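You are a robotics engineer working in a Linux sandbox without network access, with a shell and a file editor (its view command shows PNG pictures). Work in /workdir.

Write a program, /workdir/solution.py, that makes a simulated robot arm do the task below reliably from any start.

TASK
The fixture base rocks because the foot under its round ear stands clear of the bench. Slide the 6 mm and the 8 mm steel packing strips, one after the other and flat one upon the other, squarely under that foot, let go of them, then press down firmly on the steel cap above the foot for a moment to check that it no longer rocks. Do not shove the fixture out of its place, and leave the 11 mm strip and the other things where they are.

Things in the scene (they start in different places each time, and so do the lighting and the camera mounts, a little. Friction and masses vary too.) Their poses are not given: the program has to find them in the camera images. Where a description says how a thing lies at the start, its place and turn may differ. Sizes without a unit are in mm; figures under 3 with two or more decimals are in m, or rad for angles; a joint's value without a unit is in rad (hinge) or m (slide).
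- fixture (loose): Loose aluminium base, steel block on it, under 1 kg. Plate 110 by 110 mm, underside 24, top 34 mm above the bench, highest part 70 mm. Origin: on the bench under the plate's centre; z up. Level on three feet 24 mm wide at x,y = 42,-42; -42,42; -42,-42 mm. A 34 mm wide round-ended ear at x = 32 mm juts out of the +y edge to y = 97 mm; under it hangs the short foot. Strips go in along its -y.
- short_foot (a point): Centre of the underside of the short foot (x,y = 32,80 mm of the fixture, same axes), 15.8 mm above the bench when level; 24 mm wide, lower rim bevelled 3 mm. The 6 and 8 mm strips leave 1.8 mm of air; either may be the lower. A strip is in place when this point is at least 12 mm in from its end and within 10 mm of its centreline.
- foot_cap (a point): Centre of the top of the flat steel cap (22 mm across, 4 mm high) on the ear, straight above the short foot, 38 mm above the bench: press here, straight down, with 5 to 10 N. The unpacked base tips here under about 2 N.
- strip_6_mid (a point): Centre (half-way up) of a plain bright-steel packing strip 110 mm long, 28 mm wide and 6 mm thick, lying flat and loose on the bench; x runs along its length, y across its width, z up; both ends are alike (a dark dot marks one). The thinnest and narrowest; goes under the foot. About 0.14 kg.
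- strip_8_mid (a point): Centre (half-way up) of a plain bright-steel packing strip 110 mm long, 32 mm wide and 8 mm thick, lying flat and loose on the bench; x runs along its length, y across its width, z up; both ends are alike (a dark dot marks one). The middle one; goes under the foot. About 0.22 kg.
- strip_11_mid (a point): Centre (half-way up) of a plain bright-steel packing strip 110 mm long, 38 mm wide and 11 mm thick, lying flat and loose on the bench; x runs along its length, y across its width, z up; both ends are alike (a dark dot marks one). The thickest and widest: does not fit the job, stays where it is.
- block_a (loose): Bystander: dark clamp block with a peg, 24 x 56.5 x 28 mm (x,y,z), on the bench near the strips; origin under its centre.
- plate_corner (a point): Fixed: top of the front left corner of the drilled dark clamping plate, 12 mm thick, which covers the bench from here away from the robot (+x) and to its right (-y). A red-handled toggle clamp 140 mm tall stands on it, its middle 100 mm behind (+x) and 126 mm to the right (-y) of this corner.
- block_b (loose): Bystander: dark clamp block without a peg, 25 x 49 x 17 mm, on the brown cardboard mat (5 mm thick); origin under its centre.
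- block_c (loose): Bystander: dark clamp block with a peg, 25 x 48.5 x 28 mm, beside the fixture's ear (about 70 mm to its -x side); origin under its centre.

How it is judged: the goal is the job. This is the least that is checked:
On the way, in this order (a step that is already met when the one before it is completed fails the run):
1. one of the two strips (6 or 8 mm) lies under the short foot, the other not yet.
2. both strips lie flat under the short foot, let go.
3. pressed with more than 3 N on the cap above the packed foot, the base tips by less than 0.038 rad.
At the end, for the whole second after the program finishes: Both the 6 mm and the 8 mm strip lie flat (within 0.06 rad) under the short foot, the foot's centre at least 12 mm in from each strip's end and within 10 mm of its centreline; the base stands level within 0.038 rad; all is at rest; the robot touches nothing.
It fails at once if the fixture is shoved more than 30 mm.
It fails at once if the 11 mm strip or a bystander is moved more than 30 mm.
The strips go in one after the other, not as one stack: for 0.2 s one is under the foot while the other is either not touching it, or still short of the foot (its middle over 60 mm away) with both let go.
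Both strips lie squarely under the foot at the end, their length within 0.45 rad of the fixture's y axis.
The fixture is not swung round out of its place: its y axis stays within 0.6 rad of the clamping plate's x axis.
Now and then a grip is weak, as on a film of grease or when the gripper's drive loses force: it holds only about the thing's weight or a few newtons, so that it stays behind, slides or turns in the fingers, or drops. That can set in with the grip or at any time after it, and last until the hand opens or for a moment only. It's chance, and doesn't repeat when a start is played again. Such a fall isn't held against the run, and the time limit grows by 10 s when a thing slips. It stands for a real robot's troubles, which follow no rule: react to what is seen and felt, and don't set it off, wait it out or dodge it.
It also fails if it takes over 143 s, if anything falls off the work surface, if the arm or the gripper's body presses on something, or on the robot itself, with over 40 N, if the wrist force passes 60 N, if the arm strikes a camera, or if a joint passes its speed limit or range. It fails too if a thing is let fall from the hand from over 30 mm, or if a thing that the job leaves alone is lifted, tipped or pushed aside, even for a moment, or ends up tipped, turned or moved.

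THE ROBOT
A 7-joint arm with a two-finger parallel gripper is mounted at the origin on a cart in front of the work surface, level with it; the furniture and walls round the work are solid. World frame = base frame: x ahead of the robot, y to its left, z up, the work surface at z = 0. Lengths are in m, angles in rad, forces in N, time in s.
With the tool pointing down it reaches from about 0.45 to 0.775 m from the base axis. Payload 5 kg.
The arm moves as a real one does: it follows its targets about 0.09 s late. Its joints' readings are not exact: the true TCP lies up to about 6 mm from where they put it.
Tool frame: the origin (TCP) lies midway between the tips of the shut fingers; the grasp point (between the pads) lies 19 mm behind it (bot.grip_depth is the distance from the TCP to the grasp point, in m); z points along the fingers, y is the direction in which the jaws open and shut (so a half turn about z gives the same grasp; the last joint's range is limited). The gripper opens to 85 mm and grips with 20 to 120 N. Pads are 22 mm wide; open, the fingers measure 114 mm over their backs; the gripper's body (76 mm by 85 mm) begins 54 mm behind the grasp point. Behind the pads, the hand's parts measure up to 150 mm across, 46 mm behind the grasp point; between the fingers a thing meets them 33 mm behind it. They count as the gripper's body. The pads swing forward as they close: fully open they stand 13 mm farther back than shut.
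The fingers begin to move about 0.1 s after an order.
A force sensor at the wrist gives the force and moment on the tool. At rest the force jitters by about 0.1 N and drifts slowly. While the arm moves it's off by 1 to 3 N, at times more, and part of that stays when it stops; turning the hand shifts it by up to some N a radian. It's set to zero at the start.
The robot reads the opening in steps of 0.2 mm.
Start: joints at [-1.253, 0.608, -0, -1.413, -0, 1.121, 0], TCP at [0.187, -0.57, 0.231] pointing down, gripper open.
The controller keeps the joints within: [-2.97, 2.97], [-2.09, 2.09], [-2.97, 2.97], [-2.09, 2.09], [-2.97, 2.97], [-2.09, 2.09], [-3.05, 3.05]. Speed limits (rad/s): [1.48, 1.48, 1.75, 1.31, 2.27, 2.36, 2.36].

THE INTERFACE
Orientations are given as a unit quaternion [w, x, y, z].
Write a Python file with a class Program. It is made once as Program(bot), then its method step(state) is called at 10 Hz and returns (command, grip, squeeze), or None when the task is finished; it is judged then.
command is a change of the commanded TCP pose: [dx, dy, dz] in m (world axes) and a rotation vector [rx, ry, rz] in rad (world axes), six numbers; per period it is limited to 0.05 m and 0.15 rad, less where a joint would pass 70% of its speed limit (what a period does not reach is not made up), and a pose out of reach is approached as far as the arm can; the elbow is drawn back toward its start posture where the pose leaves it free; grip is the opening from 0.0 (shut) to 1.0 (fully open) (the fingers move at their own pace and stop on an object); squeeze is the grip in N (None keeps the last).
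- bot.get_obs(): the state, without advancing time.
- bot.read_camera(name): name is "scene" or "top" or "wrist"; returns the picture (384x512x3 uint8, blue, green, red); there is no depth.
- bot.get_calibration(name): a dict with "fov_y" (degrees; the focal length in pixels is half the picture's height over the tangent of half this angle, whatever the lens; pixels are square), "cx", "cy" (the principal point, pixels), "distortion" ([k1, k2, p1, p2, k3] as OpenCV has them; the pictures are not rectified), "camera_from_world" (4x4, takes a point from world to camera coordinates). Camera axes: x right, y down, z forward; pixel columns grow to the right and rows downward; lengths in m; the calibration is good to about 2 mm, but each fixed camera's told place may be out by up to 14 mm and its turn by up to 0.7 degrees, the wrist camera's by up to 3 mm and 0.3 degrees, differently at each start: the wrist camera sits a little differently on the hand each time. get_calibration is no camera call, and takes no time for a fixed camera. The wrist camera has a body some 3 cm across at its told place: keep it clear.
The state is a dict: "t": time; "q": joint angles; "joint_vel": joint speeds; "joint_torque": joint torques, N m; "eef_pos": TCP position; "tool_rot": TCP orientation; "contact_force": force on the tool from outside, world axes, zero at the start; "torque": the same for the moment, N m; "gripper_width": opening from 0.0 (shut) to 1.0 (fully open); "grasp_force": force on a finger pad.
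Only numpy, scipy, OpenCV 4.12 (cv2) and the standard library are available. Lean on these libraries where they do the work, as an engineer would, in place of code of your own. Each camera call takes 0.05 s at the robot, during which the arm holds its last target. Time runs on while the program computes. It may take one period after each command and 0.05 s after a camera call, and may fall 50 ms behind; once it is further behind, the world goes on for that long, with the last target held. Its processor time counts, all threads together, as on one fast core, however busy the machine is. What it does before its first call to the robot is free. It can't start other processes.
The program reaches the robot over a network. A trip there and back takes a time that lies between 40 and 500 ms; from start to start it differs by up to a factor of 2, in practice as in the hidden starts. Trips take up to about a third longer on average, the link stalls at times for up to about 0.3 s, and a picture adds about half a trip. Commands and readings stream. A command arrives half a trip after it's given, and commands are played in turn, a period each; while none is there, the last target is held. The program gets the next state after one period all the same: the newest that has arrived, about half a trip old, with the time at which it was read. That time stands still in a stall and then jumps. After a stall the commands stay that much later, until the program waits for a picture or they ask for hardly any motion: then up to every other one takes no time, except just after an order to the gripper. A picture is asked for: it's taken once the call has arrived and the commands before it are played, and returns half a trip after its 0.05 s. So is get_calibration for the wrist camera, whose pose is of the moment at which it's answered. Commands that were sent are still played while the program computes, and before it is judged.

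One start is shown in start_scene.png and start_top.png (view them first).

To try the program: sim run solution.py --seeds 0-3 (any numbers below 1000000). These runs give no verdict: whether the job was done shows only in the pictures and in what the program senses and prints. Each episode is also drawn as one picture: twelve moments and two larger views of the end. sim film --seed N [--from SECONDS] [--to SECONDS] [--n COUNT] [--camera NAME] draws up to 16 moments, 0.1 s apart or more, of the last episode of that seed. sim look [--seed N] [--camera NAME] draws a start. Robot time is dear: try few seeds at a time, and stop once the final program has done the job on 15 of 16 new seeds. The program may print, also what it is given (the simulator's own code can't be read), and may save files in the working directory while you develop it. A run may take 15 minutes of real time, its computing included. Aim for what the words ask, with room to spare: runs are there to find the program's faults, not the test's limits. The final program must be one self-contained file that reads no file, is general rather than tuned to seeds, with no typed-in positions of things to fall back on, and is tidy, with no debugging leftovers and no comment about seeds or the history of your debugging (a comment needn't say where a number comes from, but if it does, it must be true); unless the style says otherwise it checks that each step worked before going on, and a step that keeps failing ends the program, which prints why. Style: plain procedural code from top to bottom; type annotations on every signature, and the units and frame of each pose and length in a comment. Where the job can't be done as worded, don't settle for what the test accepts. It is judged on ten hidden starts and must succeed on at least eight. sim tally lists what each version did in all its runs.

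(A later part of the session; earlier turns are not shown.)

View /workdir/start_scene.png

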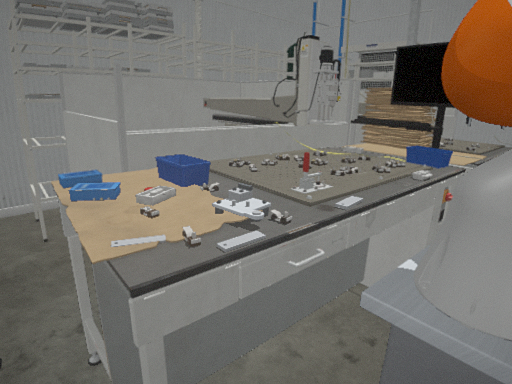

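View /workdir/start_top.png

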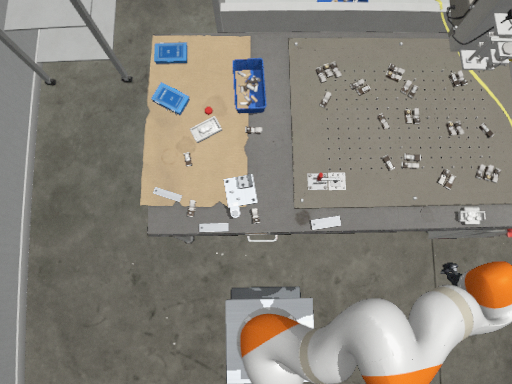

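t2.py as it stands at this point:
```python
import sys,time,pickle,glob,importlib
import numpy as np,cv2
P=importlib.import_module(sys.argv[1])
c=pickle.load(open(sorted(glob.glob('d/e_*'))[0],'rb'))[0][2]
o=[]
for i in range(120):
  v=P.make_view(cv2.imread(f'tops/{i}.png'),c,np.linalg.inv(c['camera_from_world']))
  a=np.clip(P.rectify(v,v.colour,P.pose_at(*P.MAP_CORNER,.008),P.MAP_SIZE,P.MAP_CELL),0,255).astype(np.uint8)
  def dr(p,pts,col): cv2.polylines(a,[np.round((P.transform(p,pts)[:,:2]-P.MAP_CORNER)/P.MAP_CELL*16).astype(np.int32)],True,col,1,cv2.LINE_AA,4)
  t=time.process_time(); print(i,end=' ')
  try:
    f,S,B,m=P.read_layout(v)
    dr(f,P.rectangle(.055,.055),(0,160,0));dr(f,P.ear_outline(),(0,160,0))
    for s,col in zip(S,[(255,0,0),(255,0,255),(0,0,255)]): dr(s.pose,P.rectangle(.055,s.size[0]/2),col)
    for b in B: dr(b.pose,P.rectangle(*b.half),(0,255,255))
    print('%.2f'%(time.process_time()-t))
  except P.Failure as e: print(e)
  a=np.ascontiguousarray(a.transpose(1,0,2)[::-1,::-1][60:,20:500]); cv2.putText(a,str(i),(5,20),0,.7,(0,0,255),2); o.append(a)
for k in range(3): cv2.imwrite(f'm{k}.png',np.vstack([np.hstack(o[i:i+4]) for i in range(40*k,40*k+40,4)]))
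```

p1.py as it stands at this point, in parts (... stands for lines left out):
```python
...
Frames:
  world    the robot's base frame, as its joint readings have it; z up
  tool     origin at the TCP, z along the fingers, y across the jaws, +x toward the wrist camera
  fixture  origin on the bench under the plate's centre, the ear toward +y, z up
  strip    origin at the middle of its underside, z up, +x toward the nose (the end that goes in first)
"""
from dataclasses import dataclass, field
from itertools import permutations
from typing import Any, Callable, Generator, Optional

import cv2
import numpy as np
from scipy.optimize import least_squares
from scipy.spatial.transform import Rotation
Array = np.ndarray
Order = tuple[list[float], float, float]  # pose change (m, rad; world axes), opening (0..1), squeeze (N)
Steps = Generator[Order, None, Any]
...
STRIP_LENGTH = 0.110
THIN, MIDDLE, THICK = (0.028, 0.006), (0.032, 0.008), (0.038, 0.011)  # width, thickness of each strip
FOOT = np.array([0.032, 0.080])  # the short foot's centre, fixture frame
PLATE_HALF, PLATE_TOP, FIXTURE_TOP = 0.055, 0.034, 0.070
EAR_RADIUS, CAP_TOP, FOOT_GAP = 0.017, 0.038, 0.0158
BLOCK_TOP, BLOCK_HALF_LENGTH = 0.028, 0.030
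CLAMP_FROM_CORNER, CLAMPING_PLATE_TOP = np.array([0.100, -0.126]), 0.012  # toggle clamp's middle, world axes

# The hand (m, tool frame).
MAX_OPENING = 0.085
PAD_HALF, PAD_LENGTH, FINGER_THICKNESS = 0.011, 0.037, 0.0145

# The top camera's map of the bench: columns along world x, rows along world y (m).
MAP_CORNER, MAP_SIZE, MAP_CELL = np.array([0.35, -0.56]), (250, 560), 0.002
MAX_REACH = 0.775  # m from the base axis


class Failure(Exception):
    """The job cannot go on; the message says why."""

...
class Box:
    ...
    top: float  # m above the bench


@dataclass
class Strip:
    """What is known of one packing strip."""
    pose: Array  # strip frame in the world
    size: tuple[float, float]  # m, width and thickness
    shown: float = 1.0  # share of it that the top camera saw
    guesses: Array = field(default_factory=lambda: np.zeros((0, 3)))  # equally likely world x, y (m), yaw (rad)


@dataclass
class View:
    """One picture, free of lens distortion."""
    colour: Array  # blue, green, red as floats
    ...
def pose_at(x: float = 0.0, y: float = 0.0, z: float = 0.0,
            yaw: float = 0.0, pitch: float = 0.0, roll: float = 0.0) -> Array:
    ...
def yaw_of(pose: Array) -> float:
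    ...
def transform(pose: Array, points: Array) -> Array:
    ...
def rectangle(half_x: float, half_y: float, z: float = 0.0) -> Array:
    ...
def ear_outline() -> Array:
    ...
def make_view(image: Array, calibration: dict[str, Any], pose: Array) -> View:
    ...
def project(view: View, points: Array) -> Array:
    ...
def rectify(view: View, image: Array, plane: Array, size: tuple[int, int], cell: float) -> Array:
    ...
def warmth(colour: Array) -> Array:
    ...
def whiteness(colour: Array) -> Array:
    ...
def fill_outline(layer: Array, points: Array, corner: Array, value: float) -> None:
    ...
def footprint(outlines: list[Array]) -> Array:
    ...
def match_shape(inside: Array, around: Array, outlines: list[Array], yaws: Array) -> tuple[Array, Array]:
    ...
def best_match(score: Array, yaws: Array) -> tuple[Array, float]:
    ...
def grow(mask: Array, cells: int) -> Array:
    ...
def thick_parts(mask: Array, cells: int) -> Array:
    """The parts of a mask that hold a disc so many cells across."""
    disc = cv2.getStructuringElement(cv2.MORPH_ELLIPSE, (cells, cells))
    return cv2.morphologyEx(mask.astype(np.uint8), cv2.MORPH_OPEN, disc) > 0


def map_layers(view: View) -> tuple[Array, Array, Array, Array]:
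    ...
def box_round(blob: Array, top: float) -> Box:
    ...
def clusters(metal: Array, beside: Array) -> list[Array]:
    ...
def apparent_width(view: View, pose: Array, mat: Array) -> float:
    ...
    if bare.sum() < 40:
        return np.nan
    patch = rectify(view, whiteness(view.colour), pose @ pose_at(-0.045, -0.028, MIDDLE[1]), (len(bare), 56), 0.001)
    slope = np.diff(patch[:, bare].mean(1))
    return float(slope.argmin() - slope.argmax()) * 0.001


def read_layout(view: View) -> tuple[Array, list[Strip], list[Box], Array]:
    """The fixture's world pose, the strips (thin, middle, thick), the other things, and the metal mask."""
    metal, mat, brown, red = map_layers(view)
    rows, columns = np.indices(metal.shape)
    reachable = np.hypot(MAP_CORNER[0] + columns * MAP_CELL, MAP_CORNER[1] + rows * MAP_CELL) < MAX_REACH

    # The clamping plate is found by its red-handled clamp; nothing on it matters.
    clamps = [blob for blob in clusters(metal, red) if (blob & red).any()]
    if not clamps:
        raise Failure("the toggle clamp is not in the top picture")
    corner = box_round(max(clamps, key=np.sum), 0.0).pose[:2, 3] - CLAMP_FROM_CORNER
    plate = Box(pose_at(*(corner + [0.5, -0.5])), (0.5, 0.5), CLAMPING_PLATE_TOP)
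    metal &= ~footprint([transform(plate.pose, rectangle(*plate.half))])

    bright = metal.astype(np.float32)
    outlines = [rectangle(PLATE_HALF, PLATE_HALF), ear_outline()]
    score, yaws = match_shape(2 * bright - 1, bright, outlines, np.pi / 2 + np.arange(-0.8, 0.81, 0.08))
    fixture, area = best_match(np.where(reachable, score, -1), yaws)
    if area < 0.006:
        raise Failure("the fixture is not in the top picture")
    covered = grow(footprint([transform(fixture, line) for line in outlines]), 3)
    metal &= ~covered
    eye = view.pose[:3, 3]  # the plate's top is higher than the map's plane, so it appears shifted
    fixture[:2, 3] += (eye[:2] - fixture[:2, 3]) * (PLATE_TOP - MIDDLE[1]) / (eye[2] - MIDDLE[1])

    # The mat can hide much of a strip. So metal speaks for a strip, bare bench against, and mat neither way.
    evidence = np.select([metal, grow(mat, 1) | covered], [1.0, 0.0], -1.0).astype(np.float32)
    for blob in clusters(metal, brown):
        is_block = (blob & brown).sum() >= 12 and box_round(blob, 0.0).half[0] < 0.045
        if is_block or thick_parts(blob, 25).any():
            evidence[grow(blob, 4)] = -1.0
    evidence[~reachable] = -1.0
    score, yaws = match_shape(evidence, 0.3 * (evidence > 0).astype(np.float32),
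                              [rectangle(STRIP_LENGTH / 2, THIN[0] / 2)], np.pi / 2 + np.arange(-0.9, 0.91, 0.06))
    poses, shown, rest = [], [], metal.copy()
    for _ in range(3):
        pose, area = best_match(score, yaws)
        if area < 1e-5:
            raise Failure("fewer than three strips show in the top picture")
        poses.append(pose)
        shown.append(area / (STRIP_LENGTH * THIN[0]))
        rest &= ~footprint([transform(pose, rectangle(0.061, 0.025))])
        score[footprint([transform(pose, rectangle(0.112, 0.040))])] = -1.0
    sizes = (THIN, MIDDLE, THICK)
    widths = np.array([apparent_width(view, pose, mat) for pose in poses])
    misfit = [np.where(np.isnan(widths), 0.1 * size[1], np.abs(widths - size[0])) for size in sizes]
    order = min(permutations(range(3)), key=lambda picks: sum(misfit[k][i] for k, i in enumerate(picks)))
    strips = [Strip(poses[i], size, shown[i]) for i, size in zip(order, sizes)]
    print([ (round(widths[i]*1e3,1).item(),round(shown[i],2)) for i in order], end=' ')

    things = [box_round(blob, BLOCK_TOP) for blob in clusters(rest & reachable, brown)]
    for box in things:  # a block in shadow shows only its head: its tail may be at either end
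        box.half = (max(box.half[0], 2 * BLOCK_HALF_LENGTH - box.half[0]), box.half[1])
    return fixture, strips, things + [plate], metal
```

```bash
cd /workdir; python3 - <<'E'
s=open('p1.py').read()
s=s.replace("cv2.MORPH_OPEN, disc) > 0","cv2.MORPH_OPEN, disc, borderValue=0) > 0")
s=s.replace('np.array([0.35, -0.56]), (250, 560)','np.array([0.34, -0.56]), (250, 560)')
a=s.index("    evidence = np.select"); b=s.index("    things = [box_round")
s=s[:a]+'''    evidence = np.select([metal, covered, grow(mat, 1)], [1.0, -0.2, 0.0], -1.0).astype(np.float32)
    for blob in clusters(metal, brown):
        is_block = (blob & brown).sum() >= 12 and box_round(blob, 0.0).half[0] < 0.045
        if is_block or thick_parts(blob, 25).any():
            evidence[grow(blob, 4)] = -1.0
    evidence[~reachable] = -1.0
    strips, rest = [], metal.copy()
    score = np.zeros(metal.shape)
    for _ in range(3):
        if score.max() < 0.6 * STRIP_LENGTH * THIN[0]:  # a poor match may lean on the strips already found
            score, yaws = match_shape(evidence, 0.3 * (evidence > 0).astype(np.float32),
                                      [rectangle(STRIP_LENGTH / 2, THIN[0] / 2)],
                                      np.pi / 2 + np.arange(-0.84, 0.85, 0.06))
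        pose, area = best_match(score, yaws)
        if area < 1e-5:
            raise Failure("fewer than three strips show in the top picture")
        hidden = max(0.0, 1.0 - area / (0.8 * STRIP_LENGTH * THIN[0]))
        width_error = np.nan_to_num(np.abs(apparent_width(view, pose, mat) + 0.001 - SIZES[:, 0]))
        strips.append(Strip(pose, hidden, -1000 * width_error - hidden ** 2 * np.array([0.0, 2.0, 20.0])))
        taken = footprint([transform(pose, rectangle(0.061, 0.025))])
        rest &= ~taken
        evidence[taken & metal] = -1.0
        score[footprint([transform(pose, rectangle(0.112, 0.040))])] = -1.0
    name_strips(strips)

'''+s[b:]
s=s.replace('''def read_layout(''','''def name_strips(strips: list[Strip]) -> None:
    """Give the three strips the three sizes in the way that best fits what was seen of them."""
    kinds = max(permutations(range(3)), key=lambda ks: sum(strip.likeness[k] for strip, k in zip(strips, ks)))
    for strip, kind in zip(strips, kinds):
        strip.width, strip.thickness = SIZES[kind]


def read_layout(''')
s=s.replace('''    size: tuple[float, float]  # m, width and thickness
    shown: float = 1.0  # share of it that the top camera saw
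''','''    hidden: float  # share of it that the mat hides
    likeness: Array  # how well each of SIZES fits what was seen of it
    width: float = 0.0  # m
    thickness: float = 0.0  # m
''')
s=s.replace("FOOT = np","SIZES = np.array([THIN, MIDDLE, THICK])\nFOOT = np")
s+='''

# ---------------------------------------------------------------- exact poses, from the wrist camera

def fingers_back(opening: float) -> float:
    """How far (m) the fingertips stand behind the TCP at this opening (m): the pads swing on an arc."""
    return 0.96 * (0.0569 - np.sqrt(0.05715 ** 2 - (opening / 2 - 0.005) ** 2))


def corners(low: tuple[float, float, float], high: tuple[float, float, float]) -> Array:
    """The eight corners (m) of a box with these opposite corners, in the same frame."""
    return np.array(list(product(*zip(low, high))))


def hand_solids(tool: Array, opening: float) -> list[Array]:
    """World points (m) spanning the parts of the hand that block the wrist camera's view."""
    tip, inner = -fingers_back(opening), opening / 2
    pad = corners((-PAD_HALF - 0.001, inner - 0.001, tip - PAD_LENGTH), (PAD_HALF + 0.001, inner + 0.012, tip + 0.001))
    link = corners((-0.02, inner - 0.002, -0.075), (0.016, 0.075, tip - 0.024))
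    palm = corners((-0.03, -0.045, -0.085), (0.011, 0.045, -0.072))
    return [transform(tool, part) for part in (pad, link, pad * [1, -1, 1], link * [1, -1, 1], palm)]


def fixture_solids(fixture: Array) -> list[Array]:
    """World points (m) spanning the fixture's plate and its ear."""
    edge = PLATE_HALF + 0.001
    ear = (ear_outline() - [*FOOT, 0]) * [1.08, 1.08, 1] + [*FOOT, 0]
    return [transform(fixture, corners((-edge, -edge, 0.024), (edge, edge, PLATE_TOP))),
            transform(fixture, np.vstack([ear, ear - [0, 0, 0.010]]))]


def open_view(view: View, solids: list[Array]) -> Array:
    """A layer that is 1 where the view passes these convex solids (world points, m) and 0 where it meets them."""
    layer = np.ones(view.colour.shape[:2], np.float32)
    for solid in solids:
        cv2.fillConvexPoly(layer, cv2.convexHull(np.round(project(view, solid)).astype(np.int32)), 0.0)
    return layer


def sides(line: Array, closed: bool = False) -> Array:
    """The (start, end) pairs along a chain of points."""
    pairs = np.stack([line, np.roll(line, -1, 0)], 1)
    return pairs if closed else pairs[:-1]


def fit_edges(view: View, clear: Array, edges: Array, place: Callable[[Array], Array], spread: Array,
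              reaches: tuple[int, ...]) -> tuple[Array, float]:
    """Fit a model's edges, each with its brighter side on the left, to a picture.

    `edges` are (start, end) pairs in m in the model's frame, and `place` gives that frame's world pose for some
    parameters, which start at zero and are expected within `spread`. Each round looks for the edges so many pixels
    to either side. Returns the parameters and the length of edge (m) that agrees with them.
    """
    step = 0.001
    counts = np.maximum(np.linalg.norm(edges[:, 1] - edges[:, 0], axis=1) / step, 1).astype(int)
    points = np.vstack([a + np.outer((np.arange(n) + 0.5) / n, b - a) for (a, b), n in zip(edges, counts)])
    ahead = points + 0.01 * np.repeat(edges[:, 1] - edges[:, 0], counts, 0)
    image = whiteness(view.colour)
    values, agreeing = np.zeros(len(spread)), 0.0
    for reach in reaches:
        pixels = project(view, transform(place(values), points))
        along = project(view, transform(place(values), ahead)) - pixels
        outward = along[:, ::-1] * [-1, 1] / np.linalg.norm(along, axis=1, keepdims=True)
        offsets = np.arange(-reach - 1, reach + 1.1, 0.25)
        probes = (pixels[:, None] + offsets[:, None] * outward[:, None]).astype(np.float32)
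        profile = cv2.remap(image, probes, None, cv2.INTER_CUBIC)
        fall = profile[:, :-8] - profile[:, 8:]
        rows, peak = np.arange(len(points)), fall.argmax(1)
        usable = ((fall[rows, peak] > np.maximum(0.2 * profile[rows, peak], 10))
                  & (cv2.remap(clear, probes, None, cv2.INTER_NEAREST)[rows, peak + 4] > 0))
        if usable.sum() < 10:
            return values, 0.0
        weights = np.maximum(fall - 0.6 * fall[rows, peak][:, None], 0)
        weights *= np.abs(np.arange(fall.shape[1]) - peak[:, None]) <= 5
        found = pixels + outward * ((weights @ offsets[4:-4]) / (weights.sum(1) + 1e-9))[:, None]

        def errors(trial: Array) -> Array:
            """Pixels from each edge point to the edge found for it, then the pull toward the start."""
            gaps = project(view, transform(place(trial), points[usable])) - found[usable]
            return np.concatenate([(gaps * outward[usable]).sum(1), 0.3 * trial / spread])

        result = least_squares(errors, values, x_scale=spread, loss="cauchy", f_scale=0.2 * reach, max_nfev=12)
        values, agreeing = result.x, (np.abs(result.fun[:-len(spread)]) < 1.0).sum() * step
    return values, agreeing


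def mount_error(view: View, tool: Array, opening: float) -> Array:
    """Where the pads' dark inner faces appear (m, tool axes), relative to where the told mount puts them."""
    tip, y = -fingers_back(opening), opening / 2
    face = np.array([[PAD_HALF, y, tip - 0.02], [PAD_HALF, y, tip], [-PAD_HALF, y, tip], [-PAD_HALF, y, tip - 0.01]])
    edges = np.vstack([sides(face), sides(face[::-1] * [1, -1, 1])])
    return fit_edges(view, open_view(view, []), edges, lambda v: tool @ pose_at(*v), np.full(3, 0.003), (9, 4, 2))


def fit_fixture(view: View, fixture: Array, reaches: tuple[int, ...]) -> tuple[Array, float]:
    """The fixture's world pose, refined on its top edges, and the length of edge (m) that agrees."""
    half, ear = PLATE_HALF, ear_outline()
    outline = np.vstack([[half, -half, PLATE_TOP], [half, half, PLATE_TOP], ear,
                         [-half, half, PLATE_TOP], [-half, 0.0, PLATE_TOP]])
    values, agreeing = fit_edges(view, open_view(view, []), sides(outline), lambda v: fixture @ pose_at(*v),
                                 np.array([0.02, 0.02, 0.006, 0.1]), reaches)
    return fixture @ pose_at(*values), agreeing


def search_strip(view: View, clear: Array, may_be_steel: Array, around: Array, size: tuple[float, float],
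                 shift: tuple[float, float], turns: Array) -> tuple[Array, Array]:
    """Score level poses of a strip near the world pose `around` by the picture's edges.

    The poses lie up to `shift` (m, along and across) away and are turned by `turns` (rad). An outline gains for
    each mm that runs along a steel edge and loses for each that runs over bare bench or steel; the mat, which may
    hide the strip, counts little. Returns the better poses (world x, y in m, yaw in rad) and their scores.
    """
    cell = 0.001
    length, width = round(STRIP_LENGTH / cell), round(size[0] / cell)
    reach_x, reach_y = round(shift[0] / cell), round(shift[1] / cell)
    patch = (length + 2 * reach_x + 7, width + 2 * reach_y + 7)
    layers = np.dstack([whiteness(view.colour), (warmth(view.colour) < 0.11) * clear, clear, may_be_steel])
    poses, scores = [], []
    for turn in turns:
        frame = around @ pose_at(yaw=turn)
        plane = frame @ pose_at(-(patch[0] // 2) * cell, -(patch[1] // 2) * cell, size[1])
        white, bare, seen, steel = cv2.split(rectify(view, layers.astype(np.float32), plane, patch, cell))
        slopes = cv2.Sobel(white, -1, 1, 0) / 4, cv2.Sobel(white, -1, 0, 1) / 4
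        total = np.zeros((2 * reach_y + 1, 2 * reach_x + 1))
        for axis, sign in product((0, 1), (1, -1)):  # the side whose inward direction is sign * axis
            inside, level = (np.roll(layer, -2 * sign, 1 - axis) for layer in (bare, white))
            rise = sign * slopes[axis] - 2 * np.abs(slopes[1 - axis])
            edge = np.clip(rise / np.maximum(0.35 * level, 15), 0, 1) * steel
            gain = (inside * (1.7 * edge - 0.7) - 0.01 * (1 - inside)) * (seen > 0.99)
            sums = cv2.boxFilter(gain, -1, (length, 1) if axis else (1, width), normalize=False)
            x = patch[0] // 2 - (1 - axis) * sign * length // 2
            y = patch[1] // 2 - axis * sign * width // 2
            total += sums[y - reach_y:y + reach_y + 1, x - reach_x:x + reach_x + 1]
        rows, columns = np.nonzero(total > total.max() - 12)
        spots = transform(frame, np.column_stack([columns - reach_x, rows - reach_y, 0 * rows]) * cell)
        poses.append(np.column_stack([spots[:, :2], np.full(len(rows), yaw_of(around) + turn)]))
        scores.append(total[rows, columns])
    return np.vstack(poses), np.concatenate(scores)


def fit_strip(view: View, clear: Array, pose: Array, size: tuple[float, float], spread: Array,
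              reaches: tuple[int, ...]) -> tuple[Array, float]:
    """A strip's world pose refined on its top edges, and the length of edge (m) that agrees.

    `spread` is how far it may move: x, y, z (m), yaw and pitch (rad) in its own frame.
    """
    outline = sides(rectangle(STRIP_LENGTH / 2, size[0] / 2, size[1]), closed=True)
    values, agreeing = fit_edges(view, clear, outline, lambda v: pose @ pose_at(*v), spread, reaches)
    return pose @ pose_at(*values), agreeing
'''
s=s.replace("import permutations","import permutations, product")
open('p1.py','w').write(s)
E
sed -i 's/zip(S,\[/zip(sorted(S,key=lambda s:s.width),[/; s/s.size\[0\]/s.width/' t2.py; python3 t2.py p1 | grep -v '^[0-9]* [01]\.'
cat > t3.py <<'E'
from p1 import *
import pickle,time,glob
np.set_printoptions(precision=4,suppress=True)
L=pickle.load(open('d/e2.pkl','rb'))
def tool(st):
    T=np.eye(4);q=st['tool_rot'];T[:3,:3]=Rotation.from_quat([*q[1:],q[0]]).as_matrix();T[:3,3]=st['eef_pos'];return T
V=[(make_view(im,c,np.linalg.inv(c['camera_from_world'])),tool(st),st['gripper_width']*.085) for n,im,c,st in L]
for v,T,w in V: print('mount',round(w*1e3,1),mount_error(v,T,w), (np.linalg.inv(T)@v.pose)[:3,3])
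e=mount_error(*V[0])[0]
out=[]
def draw(v,cl,pts):
    a=np.clip(v.colour*(0.5+0.5*cl[...,None]),0,255).astype(np.uint8); a[cl==0,1]+=40
    for p in pts: cv2.polylines(a,[np.round(project(v,p)*16).astype(np.int32)],True,(0,0,255),1,cv2.LINE_AA,4)
    out.append(a)
for v,T,w in V: v.pose[:3,3]-=T[:3,:3]@e
v,T,w=V[1]
t=time.time();f,ag=fit_fixture(v,pose_at(.528,.035,0,np.pi/2+.12),(20,10,4,2));print(f[:3,3],yaw_of(f),ag,time.time()-t)
draw(v,open_view(v,hand_solids(T,w)),[transform(f,ear_outline()),transform(f,rectangle(.055,.055,.034))])
for i,p,sz in ((0,pose_at(.42,-.22,.003,np.pi/2+.25),THICK),(2,pose_at(.437,.327,.003,np.pi/2),MIDDLE),(4,pose_at(.534,.18,.003,np.pi/2),THIN),(10,pose_at(.44,.2,.003,0),THIN)):
    v,T,w=V[i]; cl=open_view(v,hand_solids(T,w)+fixture_solids(f))
    for size in SIZES:
        t=time.time();P,S=search_strip(v,cl,cl*0+1,p,size,(.05,.02),np.arange(-.5,.5,.03)); b=P[S.argmax()];print(i,size,b,S.max(),(S>S.max()-6).sum(),time.time()-t)
        if size[0]==sz[0]: best=pose_at(b[0],b[1],.003,b[2])
    t=time.time();r,ag=fit_strip(v,cl,best,sz,np.array([.005,.005,.005,.05,.001]),(4,2));print(r[:3,3],ag,time.time()-t)
    draw(v,cl,[transform(r,rectangle(.055,sz[0]/2,sz[1]))])
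for i in (6,7,8,9):
    v,T,w=V[i]; cl=open_view(v,hand_solids(T,w))
    r,ag=fit_strip(v,cl,T@pose_at(0,0,.0003,roll=np.pi),THIN,np.array([.005,.002,.003,.02,.1]),(10,4,2)); h=np.linalg.inv(T)@r; print('hand',h[:3,3],h[:3,0],ag)
    draw(v,cl,[transform(r,rectangle(.055,.014,.006))])
cv2.imwrite('m.png',np.vstack([np.hstack(out[i:i+3]) for i in (0,3,6)]))
E
python3 t3.py
```

View /workdir/m.png

View /workdir/m0.png

View /workdir/m2.png

```text
41 fewer than three strips show in the top picture
81 fewer than three strips show in the top picture
mount 85.1 (array([-0.0023,  0.0002, -0.0083]), np.float64(0.008)) [ 0.0767  0.0102 -0.1418]
mount 85.1 (array([-0.0035,  0.0003, -0.0079]), np.float64(0.011)) [ 0.0768  0.0102 -0.1418]
mount 85.1 (array([-0.001 ,  0.0009, -0.0117]), np.float64(0.007)) [ 0.0768  0.0102 -0.1418]
mount 85.1 (array([ 0.0015,  0.0014, -0.0047]), np.float64(0.013000000000000001)) [ 0.0768  0.0102 -0.1418]
mount 70.0 (array([-0.0033, -0.0003, -0.0112]), np.float64(0.012)) [ 0.0767  0.0102 -0.1418]
mount 26.3 (array([0.0037, 0.0003, 0.0056]), np.float64(0.033)) [ 0.0768  0.0102 -0.1418]
mount 26.1 (array([-0.0051, -0.0023, -0.0528]), np.float64(0.011)) [ 0.0768  0.0102 -0.1418]
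mount 26.1 (array([-0.0019, -0.    , -0.0219]), np.float64(0.019)) [ 0.0767  0.0101 -0.1418]
mount 26.1 (array([-0.002 , -0.0002, -0.031 ]), np.float64(0.013000000000000001)) [ 0.0767  0.0101 -0.1418]
mount 51.0 (array([-0.0043, -0.0007, -0.0286]), np.float64(0.013000000000000001)) [ 0.0768  0.0102 -0.1418]
mount 51.0 (array([-0.0058, -0.0006, -0.0272]), np.float64(0.009000000000000001)) [ 0.0767  0.0101 -0.1418]
[ 0.5272  0.0363 -0.0082] 1.7059940876150932 0.332 0.03421902656555176
0 [0.028 0.006] [ 0.4289 -0.2145  1.8308] 23.762283325195312 2 0.08354616165161133
0 [0.032 0.008] [ 0.4279 -0.2148  1.8308] 0.2412571907043457 6 0.08089661598205566
0 [0.038 0.011] [ 0.4265 -0.2172  1.8308] 115.54209518432617 3 0.08645105361938477
[ 0.4225 -0.2157 -0.0066] 0.257 0.020386457443237305
2 [0.028 0.006] [0.441  0.3268 1.5208] 32.95662307739258 4 0.06888794898986816
2 [0.032 0.008] [0.4441 0.3286 1.5208] 153.0733699798584 3 0.08042526245117188
2 [0.038 0.011] [0.4481 0.3284 1.5208] 20.667654037475586 3 0.0864417552947998
[0.447  0.3285 0.01  ] 0.227 0.01965951919555664
4 [0.028 0.006] [0.5349 0.1839 1.3408] 42.90261182188988 10 0.08801770210266113
4 [0.032 0.008] [0.533  0.1844 1.3408] 42.89473158121109 7 0.09449648857116699
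4 [0.038 0.011] [0.5309 0.1847 1.3708] 39.27204358577728 3 0.09659552574157715
[0.5343 0.1832 0.0022] 0.066 0.025002002716064453
10 [0.028 0.006] [0.448  0.2011 0.01  ] 124.99132585525513 2 0.0760800838470459
10 [0.032 0.008] [0.45   0.2041 0.01  ] 30.090091705322266 1 0.08658480644226074
10 [0.038 0.011] [0.4519 0.2071 0.01  ] 23.244508028030396 2 0.05852007865905762
[ 0.4425  0.202  -0.0075] 0.261 0.016976356506347656
hand [-0.0211 -0.0031  0.0172] [ 0.9958  0.0125 -0.0904] 0.124
hand [-0.0229 -0.0032  0.0174] [ 0.9928  0.0188 -0.118 ] 0.123
hand [-0.0312 -0.0039  0.0211] [ 0.9812  0.0309 -0.1905] 0.111
hand [-0.0093 -0.0021  0.0103] [ 1.     -0.004  -0.0036] 0.217
```

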